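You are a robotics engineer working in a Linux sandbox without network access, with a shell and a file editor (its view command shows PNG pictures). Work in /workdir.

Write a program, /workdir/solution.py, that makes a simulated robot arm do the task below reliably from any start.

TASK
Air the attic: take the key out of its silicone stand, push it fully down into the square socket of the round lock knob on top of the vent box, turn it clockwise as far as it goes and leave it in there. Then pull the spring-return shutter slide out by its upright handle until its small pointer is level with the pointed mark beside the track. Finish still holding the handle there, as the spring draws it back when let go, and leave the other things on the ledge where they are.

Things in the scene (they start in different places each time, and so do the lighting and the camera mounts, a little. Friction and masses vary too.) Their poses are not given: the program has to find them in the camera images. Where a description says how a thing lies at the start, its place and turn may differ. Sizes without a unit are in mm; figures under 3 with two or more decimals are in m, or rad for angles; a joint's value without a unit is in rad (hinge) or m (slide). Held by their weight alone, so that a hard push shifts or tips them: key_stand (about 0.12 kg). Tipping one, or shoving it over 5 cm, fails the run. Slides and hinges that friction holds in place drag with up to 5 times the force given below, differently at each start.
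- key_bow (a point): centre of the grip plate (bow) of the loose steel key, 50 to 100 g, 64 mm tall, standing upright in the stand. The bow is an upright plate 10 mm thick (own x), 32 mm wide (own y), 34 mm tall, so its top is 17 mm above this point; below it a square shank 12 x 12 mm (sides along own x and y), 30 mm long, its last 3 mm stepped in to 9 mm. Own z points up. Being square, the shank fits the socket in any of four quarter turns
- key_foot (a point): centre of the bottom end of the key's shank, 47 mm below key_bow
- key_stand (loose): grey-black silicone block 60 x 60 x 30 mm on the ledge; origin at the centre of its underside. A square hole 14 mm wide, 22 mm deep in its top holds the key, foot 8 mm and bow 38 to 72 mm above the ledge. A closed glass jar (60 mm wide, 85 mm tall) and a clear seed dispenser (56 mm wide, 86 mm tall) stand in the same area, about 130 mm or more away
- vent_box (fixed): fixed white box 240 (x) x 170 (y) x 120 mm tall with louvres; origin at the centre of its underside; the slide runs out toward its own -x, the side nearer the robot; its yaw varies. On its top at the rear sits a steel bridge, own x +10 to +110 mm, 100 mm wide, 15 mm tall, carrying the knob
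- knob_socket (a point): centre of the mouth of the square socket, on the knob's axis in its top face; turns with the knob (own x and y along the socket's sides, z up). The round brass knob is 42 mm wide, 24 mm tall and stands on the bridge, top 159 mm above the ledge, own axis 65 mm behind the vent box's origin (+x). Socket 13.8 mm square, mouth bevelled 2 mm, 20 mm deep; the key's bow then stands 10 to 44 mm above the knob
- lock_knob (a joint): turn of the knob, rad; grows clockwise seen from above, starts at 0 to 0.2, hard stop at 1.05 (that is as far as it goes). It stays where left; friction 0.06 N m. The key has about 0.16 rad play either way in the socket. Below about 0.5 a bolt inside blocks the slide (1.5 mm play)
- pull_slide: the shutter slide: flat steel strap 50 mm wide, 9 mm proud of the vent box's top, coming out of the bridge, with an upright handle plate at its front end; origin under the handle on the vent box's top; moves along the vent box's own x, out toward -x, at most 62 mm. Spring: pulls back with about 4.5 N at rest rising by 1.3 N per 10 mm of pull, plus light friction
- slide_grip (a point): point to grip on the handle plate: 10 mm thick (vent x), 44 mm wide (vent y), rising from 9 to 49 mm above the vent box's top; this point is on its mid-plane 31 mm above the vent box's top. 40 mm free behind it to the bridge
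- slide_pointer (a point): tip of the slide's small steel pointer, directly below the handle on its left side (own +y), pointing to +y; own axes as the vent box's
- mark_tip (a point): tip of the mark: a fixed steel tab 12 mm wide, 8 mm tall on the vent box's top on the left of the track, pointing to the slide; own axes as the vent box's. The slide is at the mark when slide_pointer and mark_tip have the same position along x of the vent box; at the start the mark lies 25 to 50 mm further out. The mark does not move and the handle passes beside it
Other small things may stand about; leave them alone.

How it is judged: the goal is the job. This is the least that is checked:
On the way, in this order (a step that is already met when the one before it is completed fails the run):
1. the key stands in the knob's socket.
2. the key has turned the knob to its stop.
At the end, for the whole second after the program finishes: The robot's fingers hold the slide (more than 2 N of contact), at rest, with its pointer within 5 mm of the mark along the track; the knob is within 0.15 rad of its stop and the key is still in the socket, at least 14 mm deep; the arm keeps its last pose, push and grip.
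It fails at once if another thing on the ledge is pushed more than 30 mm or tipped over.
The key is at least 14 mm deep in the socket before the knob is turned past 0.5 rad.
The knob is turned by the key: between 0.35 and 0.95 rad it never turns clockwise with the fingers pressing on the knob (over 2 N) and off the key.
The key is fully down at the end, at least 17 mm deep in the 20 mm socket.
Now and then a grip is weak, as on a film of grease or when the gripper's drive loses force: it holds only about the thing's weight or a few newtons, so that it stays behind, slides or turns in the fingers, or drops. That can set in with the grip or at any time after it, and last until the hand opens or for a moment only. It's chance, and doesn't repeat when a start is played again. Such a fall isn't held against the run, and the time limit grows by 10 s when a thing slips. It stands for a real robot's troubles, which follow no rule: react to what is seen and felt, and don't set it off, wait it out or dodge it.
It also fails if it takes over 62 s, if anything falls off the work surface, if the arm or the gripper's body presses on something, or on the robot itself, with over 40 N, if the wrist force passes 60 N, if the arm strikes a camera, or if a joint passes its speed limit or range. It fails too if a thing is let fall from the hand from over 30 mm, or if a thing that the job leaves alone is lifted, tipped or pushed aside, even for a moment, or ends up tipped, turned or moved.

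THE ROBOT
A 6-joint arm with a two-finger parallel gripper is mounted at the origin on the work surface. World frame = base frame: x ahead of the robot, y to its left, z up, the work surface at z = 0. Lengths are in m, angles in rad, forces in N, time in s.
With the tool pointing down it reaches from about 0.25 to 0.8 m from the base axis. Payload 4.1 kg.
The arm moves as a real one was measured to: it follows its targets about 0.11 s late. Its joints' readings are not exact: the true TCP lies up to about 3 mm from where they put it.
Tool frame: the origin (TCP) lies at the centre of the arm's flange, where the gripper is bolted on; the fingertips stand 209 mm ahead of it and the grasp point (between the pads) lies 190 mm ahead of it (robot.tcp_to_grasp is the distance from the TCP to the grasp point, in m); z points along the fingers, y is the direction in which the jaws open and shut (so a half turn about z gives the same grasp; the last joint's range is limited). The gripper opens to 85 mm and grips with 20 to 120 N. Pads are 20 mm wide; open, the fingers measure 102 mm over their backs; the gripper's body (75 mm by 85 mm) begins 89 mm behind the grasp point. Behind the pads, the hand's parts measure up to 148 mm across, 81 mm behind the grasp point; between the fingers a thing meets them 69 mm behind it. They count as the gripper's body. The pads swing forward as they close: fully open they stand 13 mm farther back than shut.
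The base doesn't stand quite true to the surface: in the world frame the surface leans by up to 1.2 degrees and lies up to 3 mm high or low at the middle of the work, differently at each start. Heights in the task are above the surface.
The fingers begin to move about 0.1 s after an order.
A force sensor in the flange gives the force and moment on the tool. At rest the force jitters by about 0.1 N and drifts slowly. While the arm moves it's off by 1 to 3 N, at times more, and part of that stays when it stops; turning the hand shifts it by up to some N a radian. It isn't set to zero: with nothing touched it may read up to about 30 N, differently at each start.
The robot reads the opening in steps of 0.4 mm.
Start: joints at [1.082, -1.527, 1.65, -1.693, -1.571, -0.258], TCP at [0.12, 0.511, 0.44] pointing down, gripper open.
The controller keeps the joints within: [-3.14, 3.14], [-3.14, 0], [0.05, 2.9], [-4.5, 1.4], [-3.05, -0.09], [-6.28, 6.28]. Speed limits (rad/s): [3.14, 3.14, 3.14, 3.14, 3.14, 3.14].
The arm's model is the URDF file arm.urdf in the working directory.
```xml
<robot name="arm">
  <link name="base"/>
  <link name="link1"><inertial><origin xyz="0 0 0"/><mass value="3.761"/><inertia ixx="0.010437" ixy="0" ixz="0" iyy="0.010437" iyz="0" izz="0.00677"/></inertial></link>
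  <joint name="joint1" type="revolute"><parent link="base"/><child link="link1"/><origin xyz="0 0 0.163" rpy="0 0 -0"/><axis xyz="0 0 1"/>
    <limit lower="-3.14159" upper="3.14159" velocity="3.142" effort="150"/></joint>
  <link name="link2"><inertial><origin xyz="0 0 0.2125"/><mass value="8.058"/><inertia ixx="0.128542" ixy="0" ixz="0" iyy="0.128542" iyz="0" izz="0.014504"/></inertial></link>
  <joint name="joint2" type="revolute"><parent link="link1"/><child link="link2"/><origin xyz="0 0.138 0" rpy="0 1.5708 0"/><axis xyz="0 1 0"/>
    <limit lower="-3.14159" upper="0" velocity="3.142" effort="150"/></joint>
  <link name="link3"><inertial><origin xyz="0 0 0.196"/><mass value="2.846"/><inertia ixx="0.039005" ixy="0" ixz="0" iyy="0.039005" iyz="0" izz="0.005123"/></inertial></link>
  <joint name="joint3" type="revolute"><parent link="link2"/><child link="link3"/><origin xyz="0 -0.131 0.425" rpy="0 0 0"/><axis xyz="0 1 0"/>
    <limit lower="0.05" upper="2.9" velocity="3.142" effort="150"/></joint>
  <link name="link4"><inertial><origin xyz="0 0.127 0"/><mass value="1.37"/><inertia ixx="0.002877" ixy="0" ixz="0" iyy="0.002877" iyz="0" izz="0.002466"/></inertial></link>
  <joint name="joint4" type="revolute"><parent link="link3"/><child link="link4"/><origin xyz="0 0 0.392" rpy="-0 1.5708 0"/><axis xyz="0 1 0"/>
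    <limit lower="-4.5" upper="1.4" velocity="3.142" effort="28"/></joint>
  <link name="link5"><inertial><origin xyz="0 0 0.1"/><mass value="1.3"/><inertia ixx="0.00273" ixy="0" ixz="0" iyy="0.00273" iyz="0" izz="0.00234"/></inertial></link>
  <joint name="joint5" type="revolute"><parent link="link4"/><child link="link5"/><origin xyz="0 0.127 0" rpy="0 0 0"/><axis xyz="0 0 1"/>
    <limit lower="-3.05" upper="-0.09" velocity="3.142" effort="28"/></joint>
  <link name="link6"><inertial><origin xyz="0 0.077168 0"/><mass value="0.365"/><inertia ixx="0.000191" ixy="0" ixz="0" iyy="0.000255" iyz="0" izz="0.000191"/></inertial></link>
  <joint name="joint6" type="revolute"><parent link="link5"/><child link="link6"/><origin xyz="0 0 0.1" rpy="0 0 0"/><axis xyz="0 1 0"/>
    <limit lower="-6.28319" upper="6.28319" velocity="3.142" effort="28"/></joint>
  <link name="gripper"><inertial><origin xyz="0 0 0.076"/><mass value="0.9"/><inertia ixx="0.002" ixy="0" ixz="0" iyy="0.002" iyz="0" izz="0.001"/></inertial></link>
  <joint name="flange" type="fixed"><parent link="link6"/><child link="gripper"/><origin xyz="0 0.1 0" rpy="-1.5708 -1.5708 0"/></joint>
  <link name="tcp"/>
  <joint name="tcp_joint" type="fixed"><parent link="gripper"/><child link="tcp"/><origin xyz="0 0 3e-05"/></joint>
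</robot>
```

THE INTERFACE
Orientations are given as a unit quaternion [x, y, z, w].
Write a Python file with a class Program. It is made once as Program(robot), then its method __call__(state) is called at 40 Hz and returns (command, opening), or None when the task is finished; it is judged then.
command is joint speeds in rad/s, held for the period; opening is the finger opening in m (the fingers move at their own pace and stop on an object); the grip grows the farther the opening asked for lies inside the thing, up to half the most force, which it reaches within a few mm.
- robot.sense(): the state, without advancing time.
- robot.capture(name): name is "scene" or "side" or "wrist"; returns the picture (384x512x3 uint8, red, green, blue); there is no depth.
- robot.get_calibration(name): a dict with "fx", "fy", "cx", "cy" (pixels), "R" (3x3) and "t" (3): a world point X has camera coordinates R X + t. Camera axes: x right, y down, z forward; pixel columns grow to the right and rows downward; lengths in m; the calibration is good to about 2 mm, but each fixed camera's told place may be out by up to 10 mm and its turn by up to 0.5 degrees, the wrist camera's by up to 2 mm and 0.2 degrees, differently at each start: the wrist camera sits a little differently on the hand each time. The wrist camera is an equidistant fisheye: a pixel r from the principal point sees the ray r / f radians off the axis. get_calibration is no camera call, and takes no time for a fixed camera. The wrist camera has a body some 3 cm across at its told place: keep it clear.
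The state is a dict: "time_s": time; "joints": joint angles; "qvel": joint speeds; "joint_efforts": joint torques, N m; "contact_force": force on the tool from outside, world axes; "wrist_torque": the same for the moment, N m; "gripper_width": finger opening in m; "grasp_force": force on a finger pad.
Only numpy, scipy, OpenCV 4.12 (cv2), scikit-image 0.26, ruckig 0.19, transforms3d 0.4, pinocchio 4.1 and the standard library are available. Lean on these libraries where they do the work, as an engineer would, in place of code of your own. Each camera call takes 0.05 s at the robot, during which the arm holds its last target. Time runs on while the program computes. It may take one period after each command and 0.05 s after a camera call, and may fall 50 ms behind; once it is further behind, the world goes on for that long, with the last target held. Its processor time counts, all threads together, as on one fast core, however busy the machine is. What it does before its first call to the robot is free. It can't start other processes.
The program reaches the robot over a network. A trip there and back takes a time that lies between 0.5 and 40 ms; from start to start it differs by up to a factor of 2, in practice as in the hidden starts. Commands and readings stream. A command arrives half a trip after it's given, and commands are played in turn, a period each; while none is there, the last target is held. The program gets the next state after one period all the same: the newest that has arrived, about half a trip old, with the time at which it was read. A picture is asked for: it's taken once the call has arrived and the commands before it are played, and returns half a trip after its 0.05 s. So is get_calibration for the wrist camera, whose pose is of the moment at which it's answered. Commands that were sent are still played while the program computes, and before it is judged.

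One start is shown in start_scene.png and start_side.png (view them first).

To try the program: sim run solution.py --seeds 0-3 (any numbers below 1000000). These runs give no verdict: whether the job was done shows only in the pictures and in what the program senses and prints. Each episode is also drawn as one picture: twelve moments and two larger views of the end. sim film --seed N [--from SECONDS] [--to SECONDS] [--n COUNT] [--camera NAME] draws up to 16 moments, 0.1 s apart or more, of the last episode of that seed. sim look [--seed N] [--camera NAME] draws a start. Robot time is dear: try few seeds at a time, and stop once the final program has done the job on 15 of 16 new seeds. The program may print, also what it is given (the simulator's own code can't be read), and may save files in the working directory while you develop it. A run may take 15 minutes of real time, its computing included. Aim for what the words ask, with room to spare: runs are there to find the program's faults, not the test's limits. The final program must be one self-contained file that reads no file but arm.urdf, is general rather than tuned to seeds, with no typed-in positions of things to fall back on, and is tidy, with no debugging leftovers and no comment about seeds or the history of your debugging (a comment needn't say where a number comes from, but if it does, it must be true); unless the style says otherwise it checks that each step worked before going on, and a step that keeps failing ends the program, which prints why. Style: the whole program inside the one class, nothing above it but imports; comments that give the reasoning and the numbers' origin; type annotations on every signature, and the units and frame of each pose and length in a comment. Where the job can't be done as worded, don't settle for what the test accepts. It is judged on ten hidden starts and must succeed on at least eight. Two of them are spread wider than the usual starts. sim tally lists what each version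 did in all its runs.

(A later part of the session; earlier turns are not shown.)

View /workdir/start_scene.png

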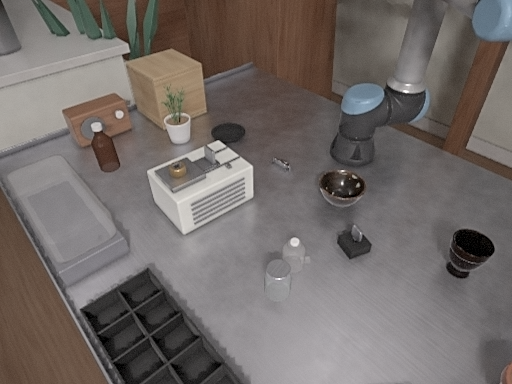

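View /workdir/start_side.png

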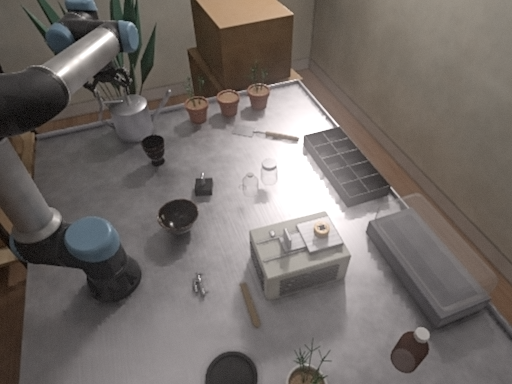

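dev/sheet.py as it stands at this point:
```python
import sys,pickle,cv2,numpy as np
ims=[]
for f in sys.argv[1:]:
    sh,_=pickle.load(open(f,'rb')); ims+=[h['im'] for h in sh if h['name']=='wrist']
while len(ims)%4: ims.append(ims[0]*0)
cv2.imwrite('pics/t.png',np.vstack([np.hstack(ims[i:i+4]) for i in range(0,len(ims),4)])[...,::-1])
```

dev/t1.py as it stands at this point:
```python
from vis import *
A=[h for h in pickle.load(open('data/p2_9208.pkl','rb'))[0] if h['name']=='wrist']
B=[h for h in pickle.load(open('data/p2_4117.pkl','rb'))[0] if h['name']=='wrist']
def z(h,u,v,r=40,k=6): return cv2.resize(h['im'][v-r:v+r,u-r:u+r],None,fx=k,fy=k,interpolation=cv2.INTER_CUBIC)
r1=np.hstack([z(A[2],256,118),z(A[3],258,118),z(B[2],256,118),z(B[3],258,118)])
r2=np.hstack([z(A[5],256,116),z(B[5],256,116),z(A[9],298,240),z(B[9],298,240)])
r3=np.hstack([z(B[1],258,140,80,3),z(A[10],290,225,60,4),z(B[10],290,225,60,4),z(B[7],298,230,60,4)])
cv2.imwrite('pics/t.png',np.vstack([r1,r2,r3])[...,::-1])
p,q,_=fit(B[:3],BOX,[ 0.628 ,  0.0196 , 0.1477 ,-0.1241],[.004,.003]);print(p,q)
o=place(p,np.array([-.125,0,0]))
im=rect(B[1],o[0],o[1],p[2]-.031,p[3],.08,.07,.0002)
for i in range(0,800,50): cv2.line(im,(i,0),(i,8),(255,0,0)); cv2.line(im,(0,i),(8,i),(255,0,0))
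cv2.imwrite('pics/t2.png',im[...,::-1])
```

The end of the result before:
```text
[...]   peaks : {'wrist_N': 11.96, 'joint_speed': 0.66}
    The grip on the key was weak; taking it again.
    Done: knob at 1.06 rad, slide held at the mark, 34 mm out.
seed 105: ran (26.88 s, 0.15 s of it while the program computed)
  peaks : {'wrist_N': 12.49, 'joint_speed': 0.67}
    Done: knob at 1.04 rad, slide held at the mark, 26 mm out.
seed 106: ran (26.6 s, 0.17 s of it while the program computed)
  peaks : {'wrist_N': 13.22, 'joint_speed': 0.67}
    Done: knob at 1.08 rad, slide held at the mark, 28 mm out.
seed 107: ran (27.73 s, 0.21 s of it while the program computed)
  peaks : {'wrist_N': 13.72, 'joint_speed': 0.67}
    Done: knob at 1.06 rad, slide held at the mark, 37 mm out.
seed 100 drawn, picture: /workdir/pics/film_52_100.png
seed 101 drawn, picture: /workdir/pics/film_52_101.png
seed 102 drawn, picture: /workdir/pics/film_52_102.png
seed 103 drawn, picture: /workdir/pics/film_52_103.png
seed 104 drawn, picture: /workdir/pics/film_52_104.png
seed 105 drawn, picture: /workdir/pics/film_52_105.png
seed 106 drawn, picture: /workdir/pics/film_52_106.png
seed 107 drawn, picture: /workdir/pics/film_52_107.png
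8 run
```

```bash
cd /workdir; sim run solution.py --seeds 108-115 | sed 's/(forces smoothed.*limit)//' | grep -v -e printed: -e drawn; cat > dev/final.py <<'E'
import cv2,numpy as np,glob,os,sys
T=[];S=[]
for k in range(int(sys.argv[1]),int(sys.argv[2])+1):
    im=cv2.imread(max(glob.glob(f'pics/film_*_{k}.png'),key=os.path.getmtime))
    t=cv2.resize(im[675+165:675+305,270:550],None,fx=1.8,fy=1.8,interpolation=cv2.INTER_CUBIC); cv2.putText(t,str(k),(3,20),0,.7,(0,255,0),2); T.append(t)
    S.append(np.vstack([im[0:225,0:300],im[450:675,900:1200]]))
cv2.imwrite('pics/t.png',np.vstack([np.hstack(T[i:i+4]) for i in range(0,len(T),4)]))
cv2.imwrite('pics/t2.png',np.vstack([np.hstack(S[i:i+8]) for i in range(0,len(S),8)]))
E
python3 dev/final.py 100 115
```

View /workdir/pics/t.png

View /workdir/pics/t2.png

```text
seed 108: ran (27.82 s, 0.13 s of it while the program computed)
  peaks : {'wrist_N': 12.98, 'joint_speed': 0.67}
    Done: knob at 1.06 rad, slide held at the mark, 43 mm out.
seed 109: ran (27.46 s, 0.15 s of it while the program computed)
  peaks : {'wrist_N': 13.64, 'joint_speed': 0.66}
    Done: knob at 1.06 rad, slide held at the mark, 47 mm out.
seed 110: ran (30.57 s, 0.17 s of it while the program computed)
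  peaks : {'wrist_N': 13.66, 'joint_speed': 0.66}
    The grip on the key was weak; taking it again.
    Done: knob at 1.06 rad, slide held at the mark, 44 mm out.
seed 111: ran (27.22 s, 0.19 s of it while the program computed)
  peaks : {'wrist_N': 13.11, 'joint_speed': 0.66}
    Done: knob at 1.04 rad, slide held at the mark, 30 mm out.
seed 112: ran (27.67 s, 0.2 s of it while the program computed)
  peaks : {'wrist_N': 12.82, 'joint_speed': 0.66}
    Done: knob at 1.06 rad, slide held at the mark, 36 mm out.
seed 113: ran (28.1 s, 0.17 s of it while the program computed)
  peaks : {'wrist_N': 14.14, 'joint_speed': 0.67}
    Done: knob at 1.04 rad, slide held at the mark, 45 mm out.
seed 114: ran (35.88 s, 0.16 s of it while the program computed)
  peaks : {'wrist_N': 13.26, 'joint_speed': 0.66}
    The grip on the key was weak; taking it again.
    Done: knob at 1.06 rad, slide held at the mark, 38 mm out.
seed 115: ran (27.46 s, 0.16 s of it while the program computed)
  peaks : {'wrist_N': 12.27, 'joint_speed': 0.66}
    Done: knob at 1.06 rad, slide held at the mark, 49 mm out.
8 run
```

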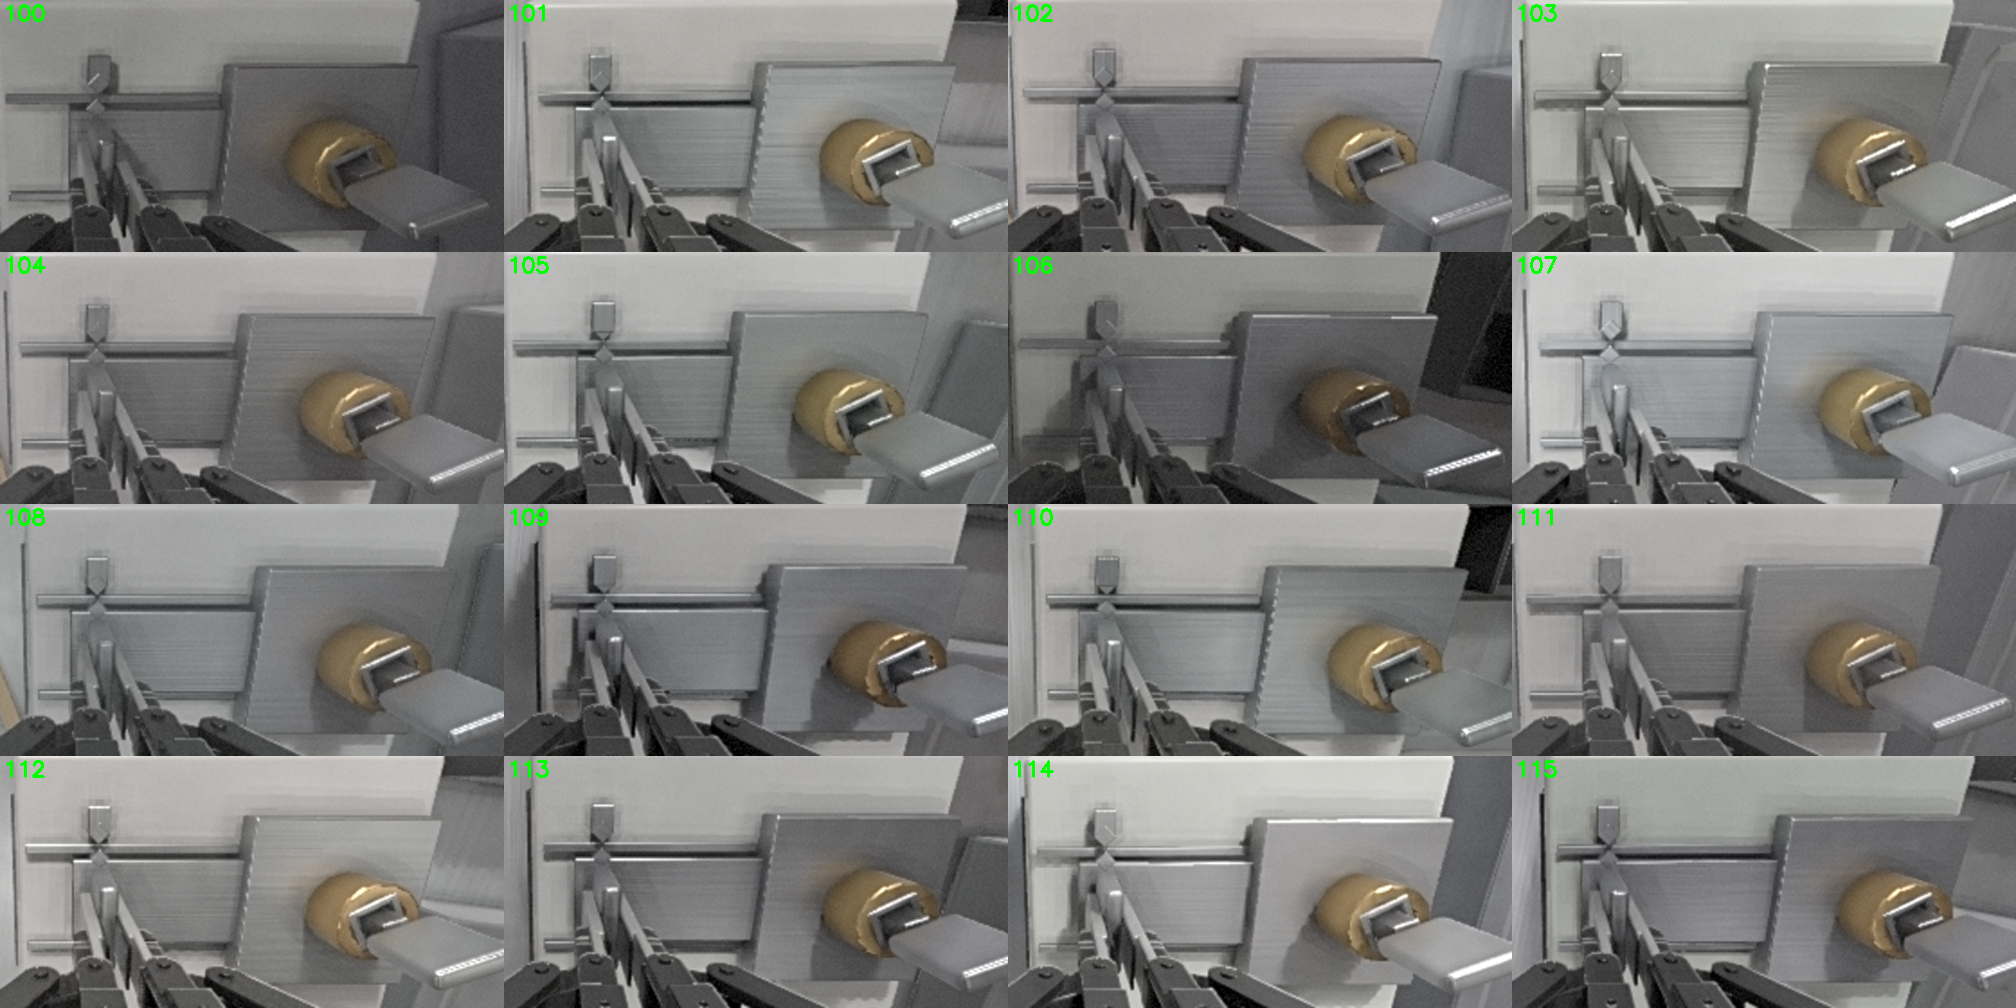

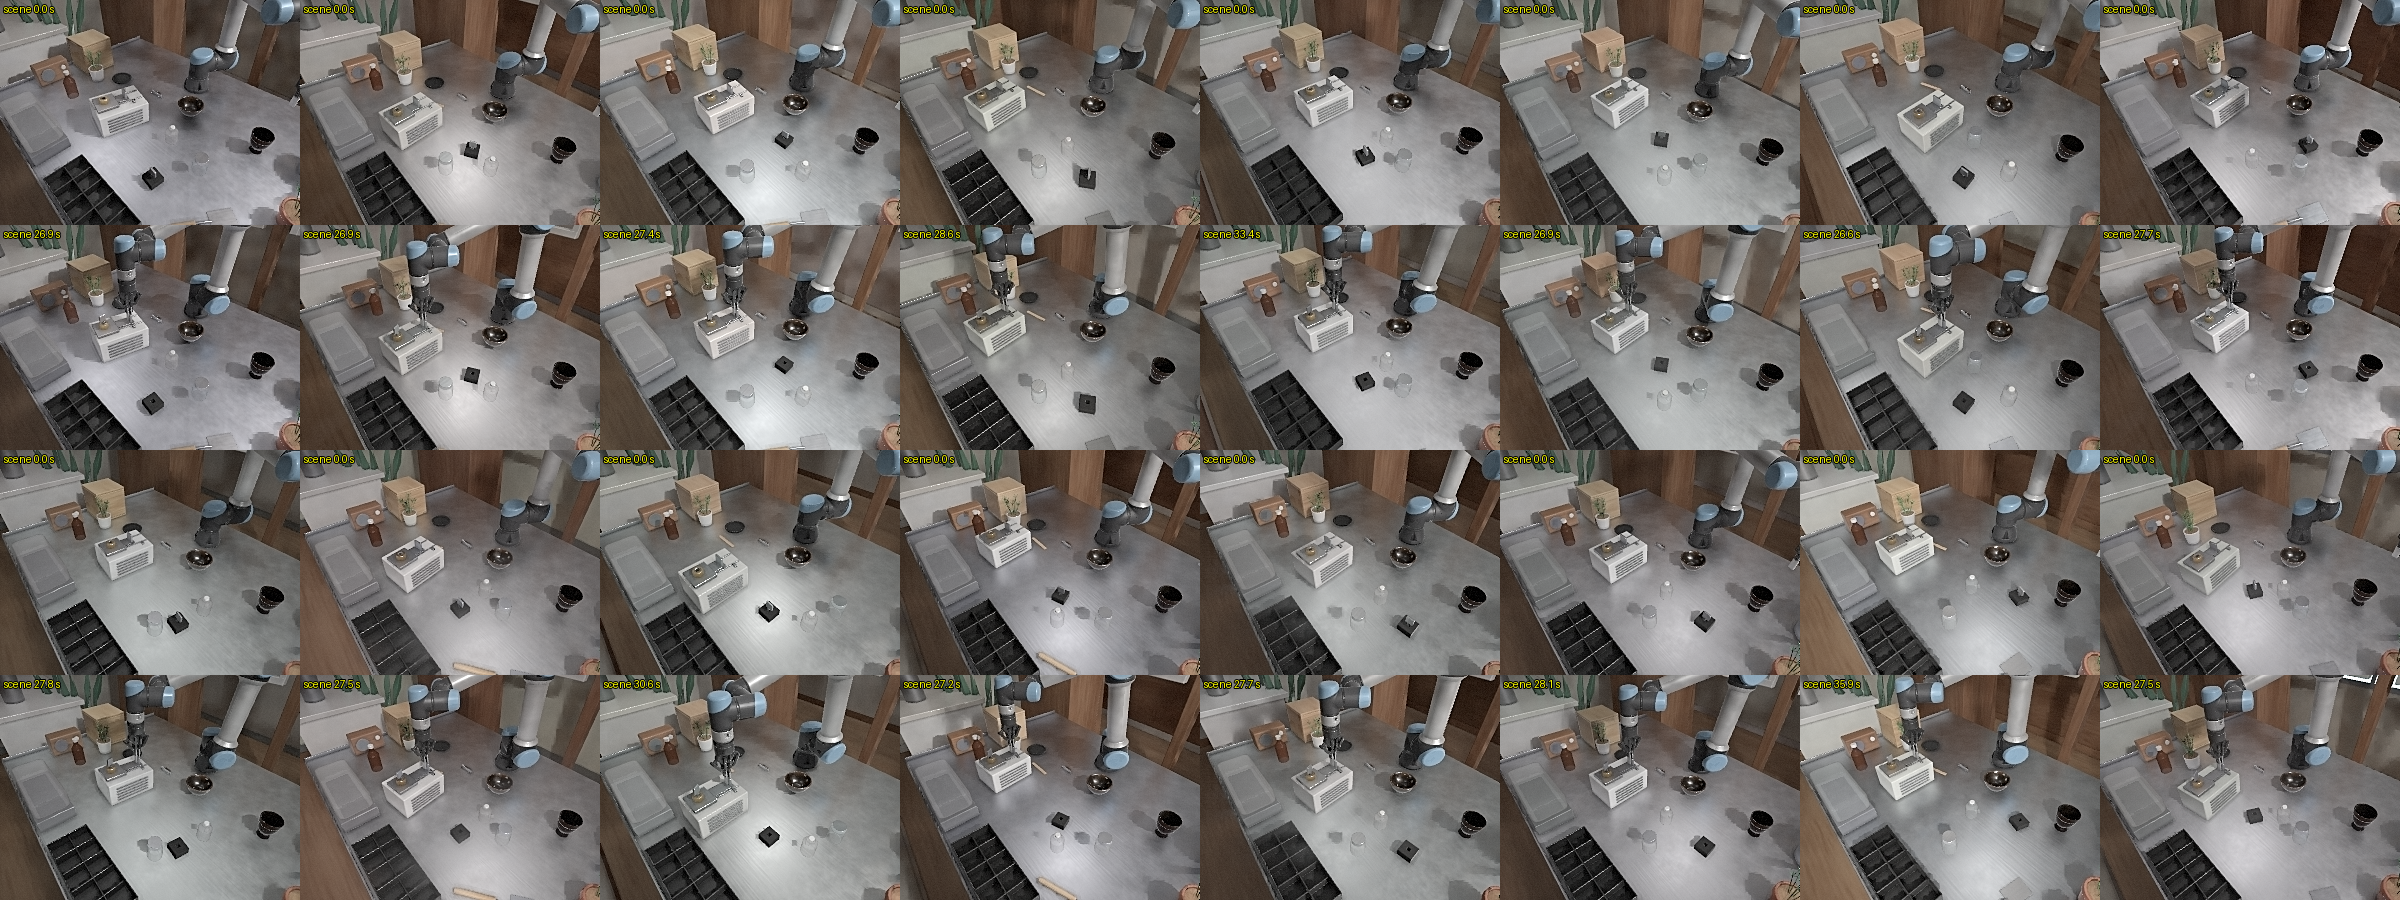

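```bash
cd /workdir; a=$(sim film --seed 114 --from 10.2 --to 17.7 --n 16 --camera scene | cut -d' ' -f2); b=$(sim film --seed 104 --from 9.8 --to 15.8 --n 16 --camera wrist | cut -d' ' -f2); cp $a pics/t.png; cp $b pics/t2.png; sim tally | tail -20; grep -n -i -E "seed|debug|_note" solution.py; wc -l solution.py
```

View /workdir/pics/t.png

View /workdir/pics/t2.png

```text
version 1, dev/probe0.py: 1 runs, on seeds 0; peak wrist force 0 N, highest fall 0 mm, largest shift of a thing to be left alone 0 mm
version 2, dev/probe1.py: 4 runs, on seeds 0-3; peak wrist force 1 N, highest fall 0 mm, largest shift of a thing to be left alone 0 mm
version 3, dev/probe2.py: 3 runs, on seeds 4-6; peak wrist force 73 N, highest fall 0 mm, largest shift of a thing to be left alone 660 mm
version 4, dev/run.py: 3 runs, on seeds 4-6; peak wrist force 10 N, highest fall 0 mm, largest shift of a thing to be left alone 0 mm
version 5, dev/run.py: 8 runs, on seeds 7-14; peak wrist force 63 N, highest fall 5 mm, largest shift of a thing to be left alone 0 mm
version 6, dev/run.py: 8 runs, on seeds 14-21; peak wrist force 16 N, highest fall 0 mm, largest shift of a thing to be left alone 0 mm
version 7, dev/run.py: 4 runs, on seeds 22-25; peak wrist force 66 N, highest fall 156 mm, largest shift of a thing to be left alone 0 mm
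version 8, dev/run.py: 4 runs, on seeds 25-28; peak wrist force 4 N, highest fall 170 mm, largest shift of a thing to be left alone 0 mm
version 9, dev/run.py: 3 runs, on seeds 25-27; peak wrist force 22 N, highest fall 180 mm, largest shift of a thing to be left alone 0 mm
version 10, dev/run.py: 4 runs, on seeds 16-17,20-21; peak wrist force 23 N, highest fall 75 mm, largest shift of a thing to be left alone 0 mm
version 11, dev/run.py: 2 runs, on seeds 16-17; peak wrist force 18 N, highest fall 0 mm, largest shift of a thing to be left alone 0 mm
version 12, solution.py as it stands: 16 runs, on seeds 100-115; peak wrist force 14 N, highest fall 0 mm, largest shift of a thing to be left alone 1 mm
805 solution.py
```

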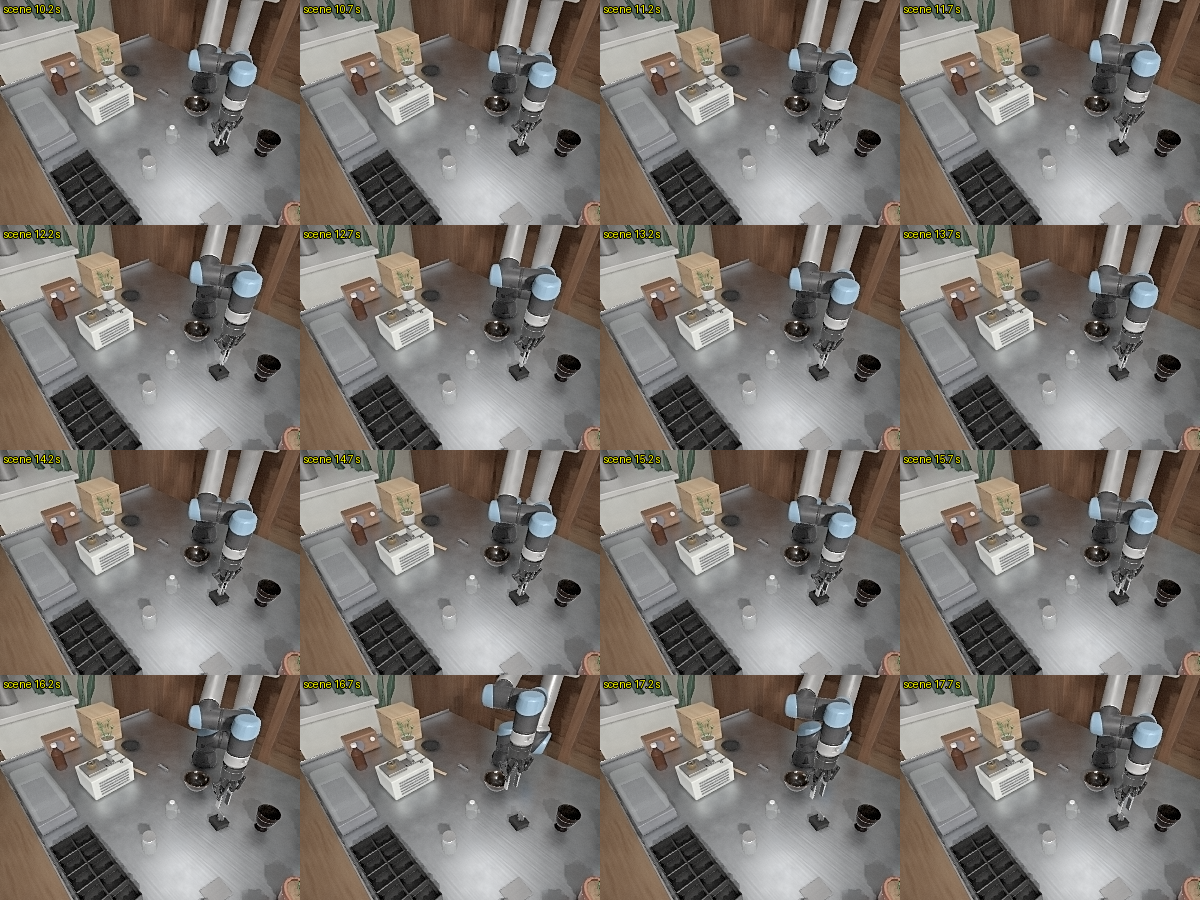

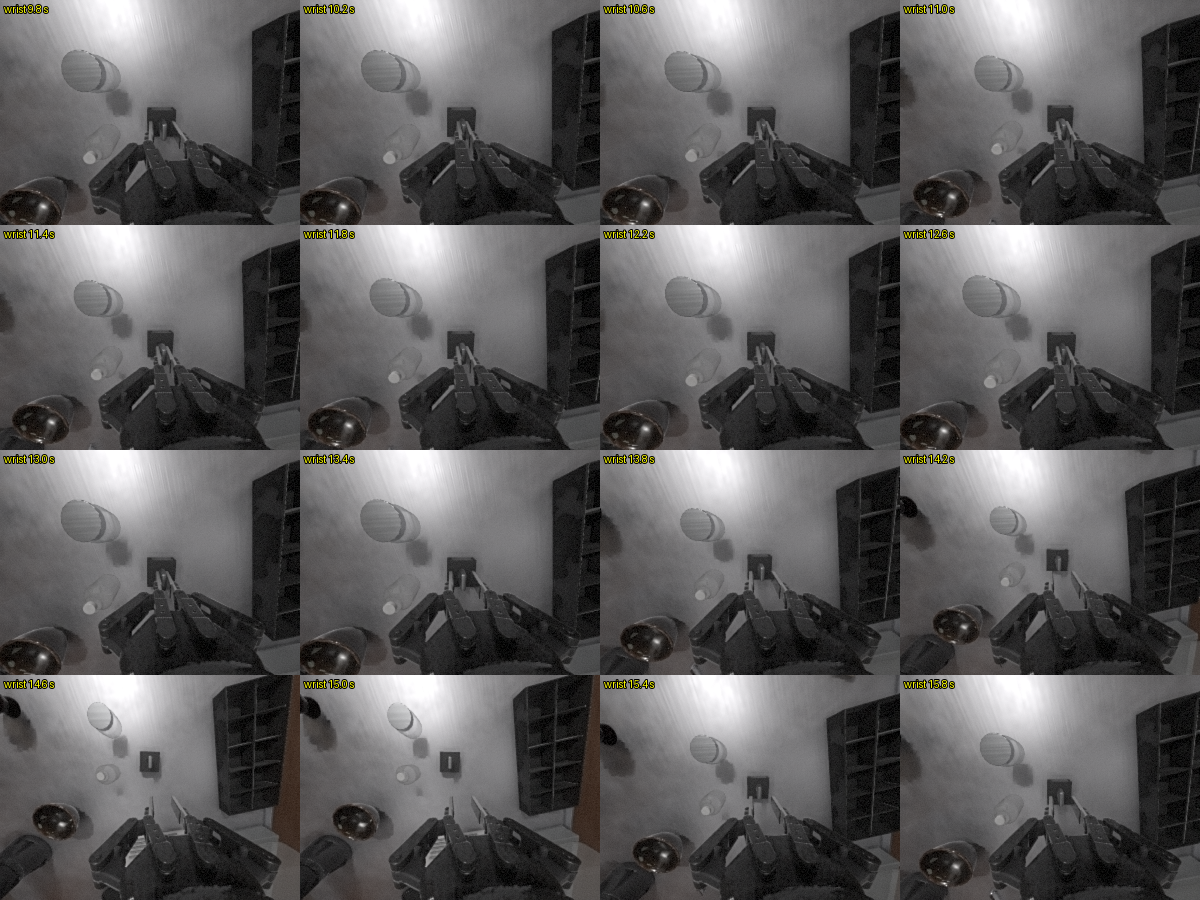

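```bash
cd /workdir; cat > dev/moved.py <<'E'
import subprocess,cv2,numpy as np
for cam in ('scene','side'):
    T=[]
    for k in range(100,116):
        p=subprocess.run(f'sim film --seed {k} --from 0 --n 2 --camera {cam}',shell=True,capture_output=True,text=True).stdout.split()[-1]
        im=cv2.imread(p).astype(np.float32).mean(2); a,b=np.log(im[:,:600]+25),np.log(im[:,600:]+25)
        d=cv2.GaussianBlur(b-a,(0,0),.9); d-=cv2.GaussianBlur(d,(0,0),5)
        t=np.clip(np.dstack([im[:,:600]*.3]*2+[im[:,:600]*.3+np.clip(np.abs(d)-.02,0,1)*2500]),0,255).astype('uint8'); cv2.putText(t,str(k),(3,40),0,.8,(0,255,0),2); T.append(t)
    cv2.imwrite(f'pics/moved_{cam}.png',np.vstack([np.hstack(T[i:i+4]) for i in range(0,16,4)]))
E
python3 dev/moved.py
```

View /workdir/pics/moved_scene.png

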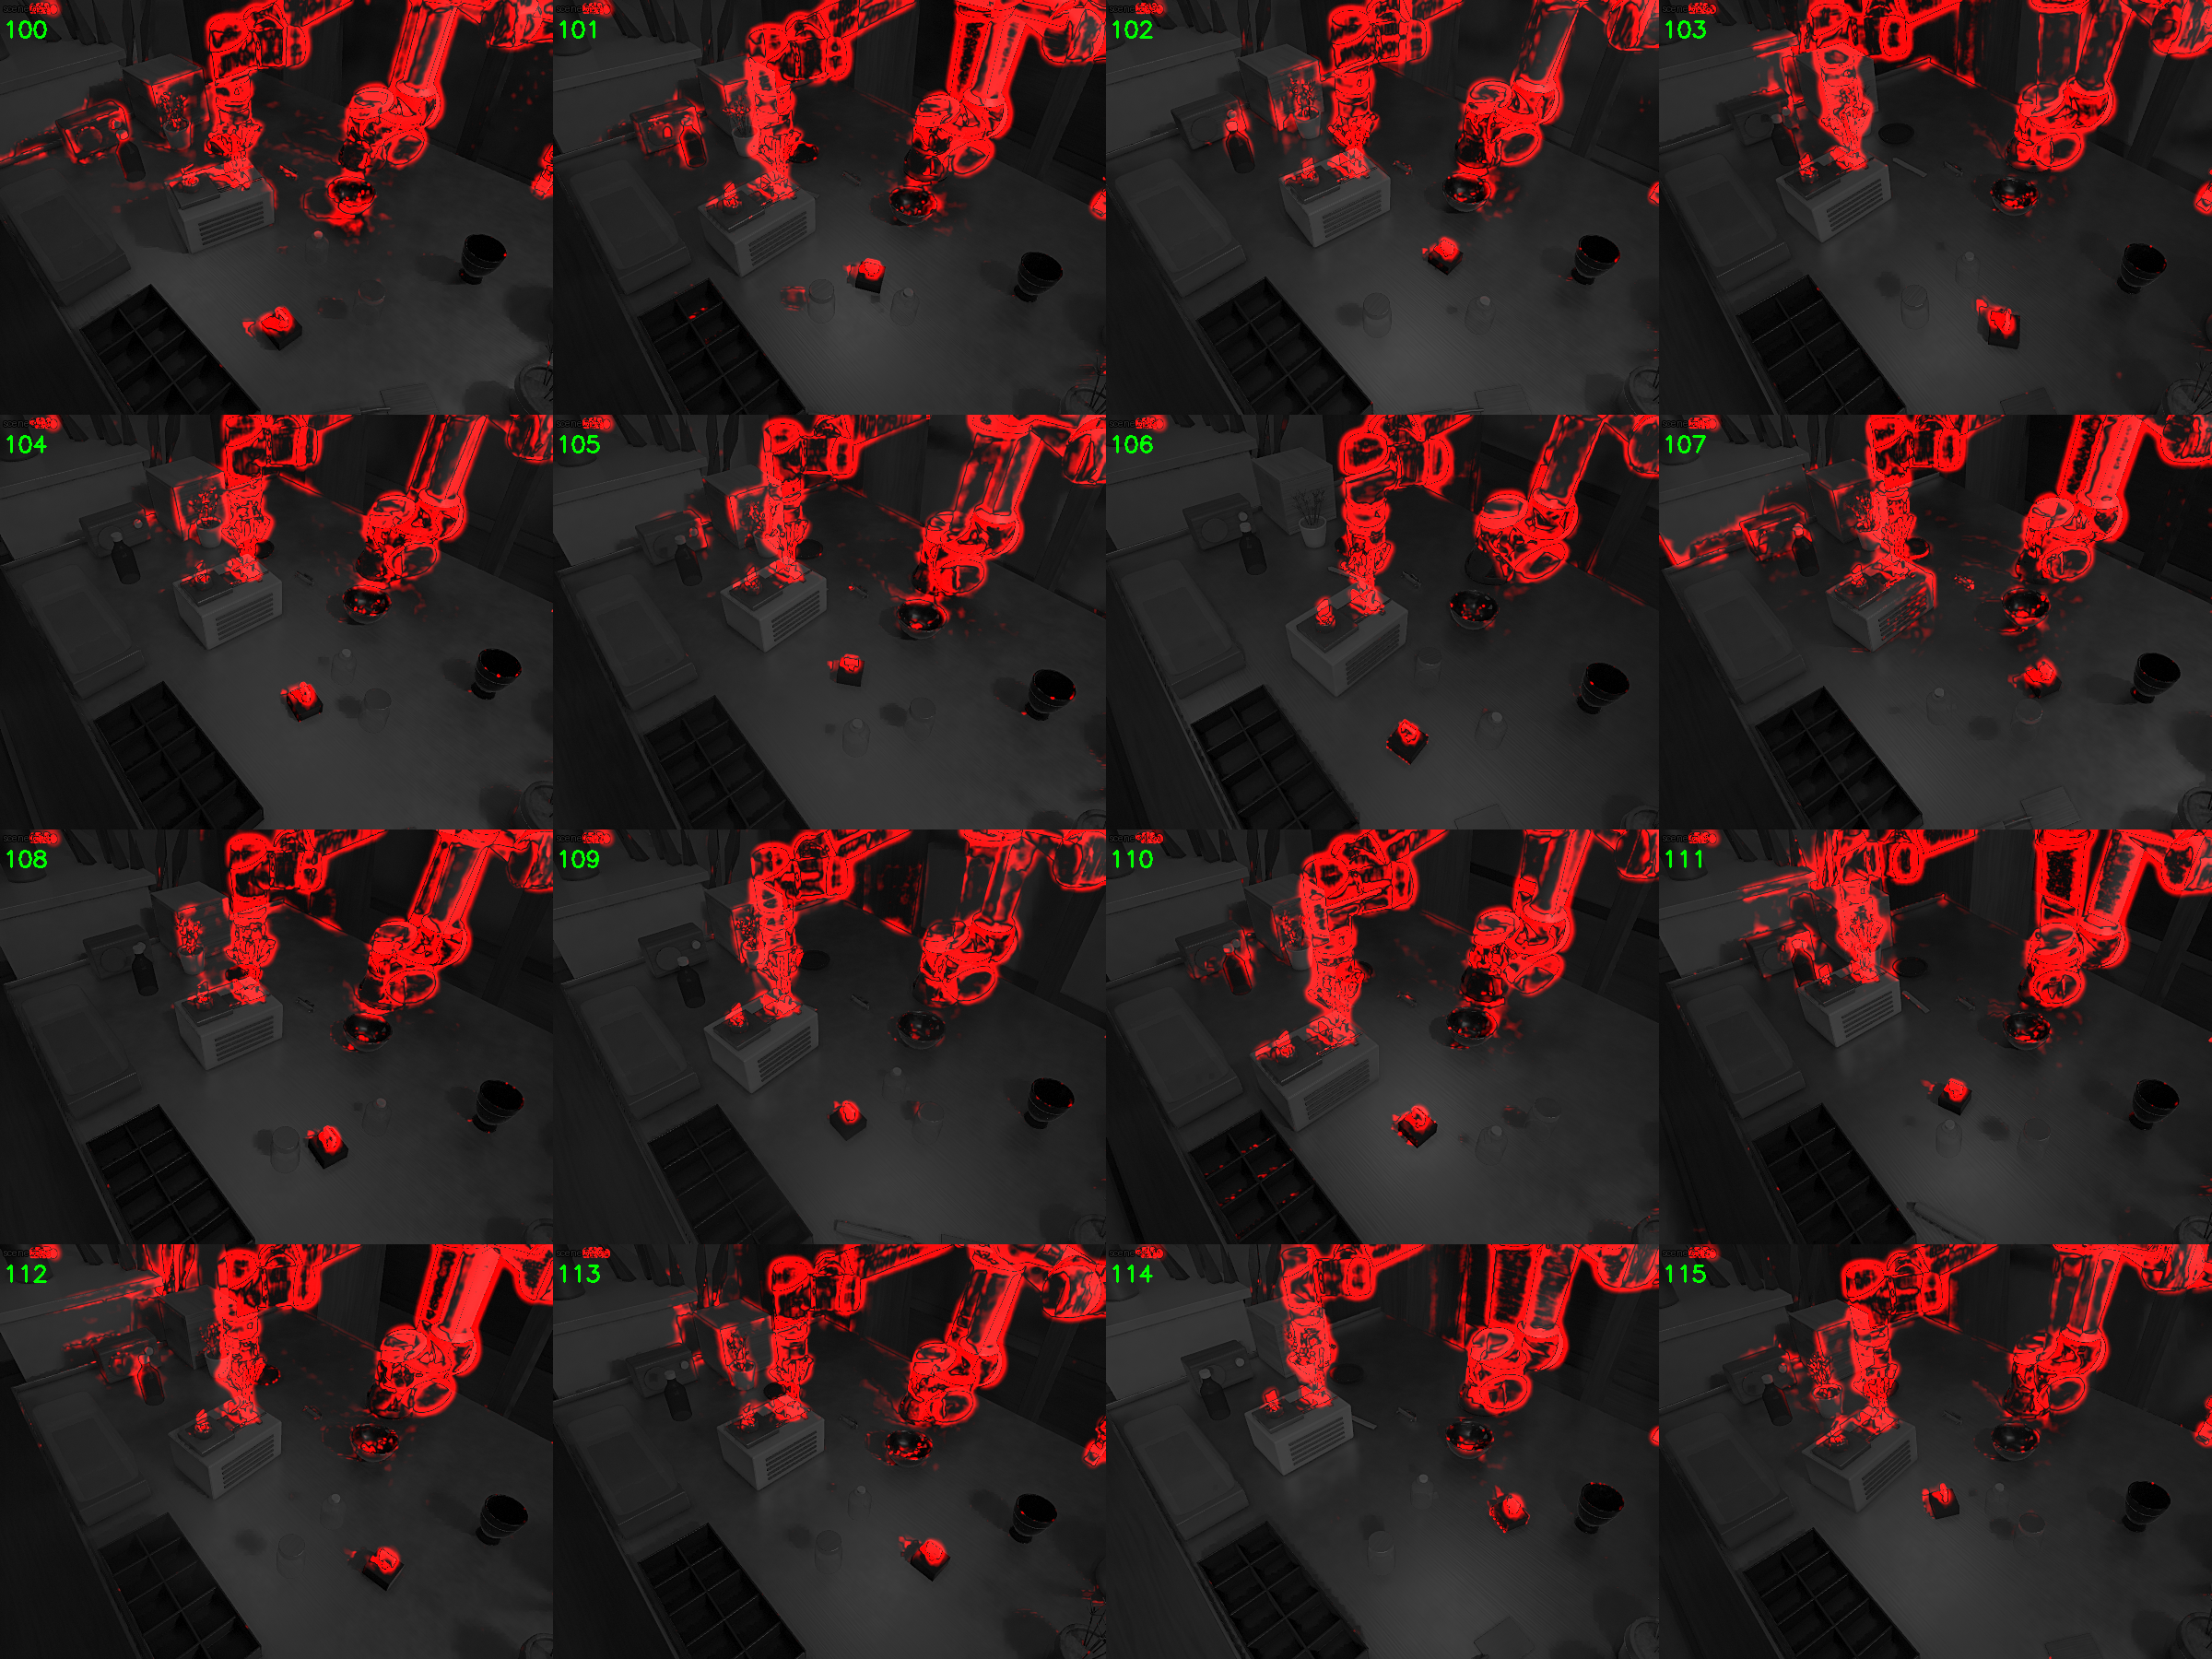

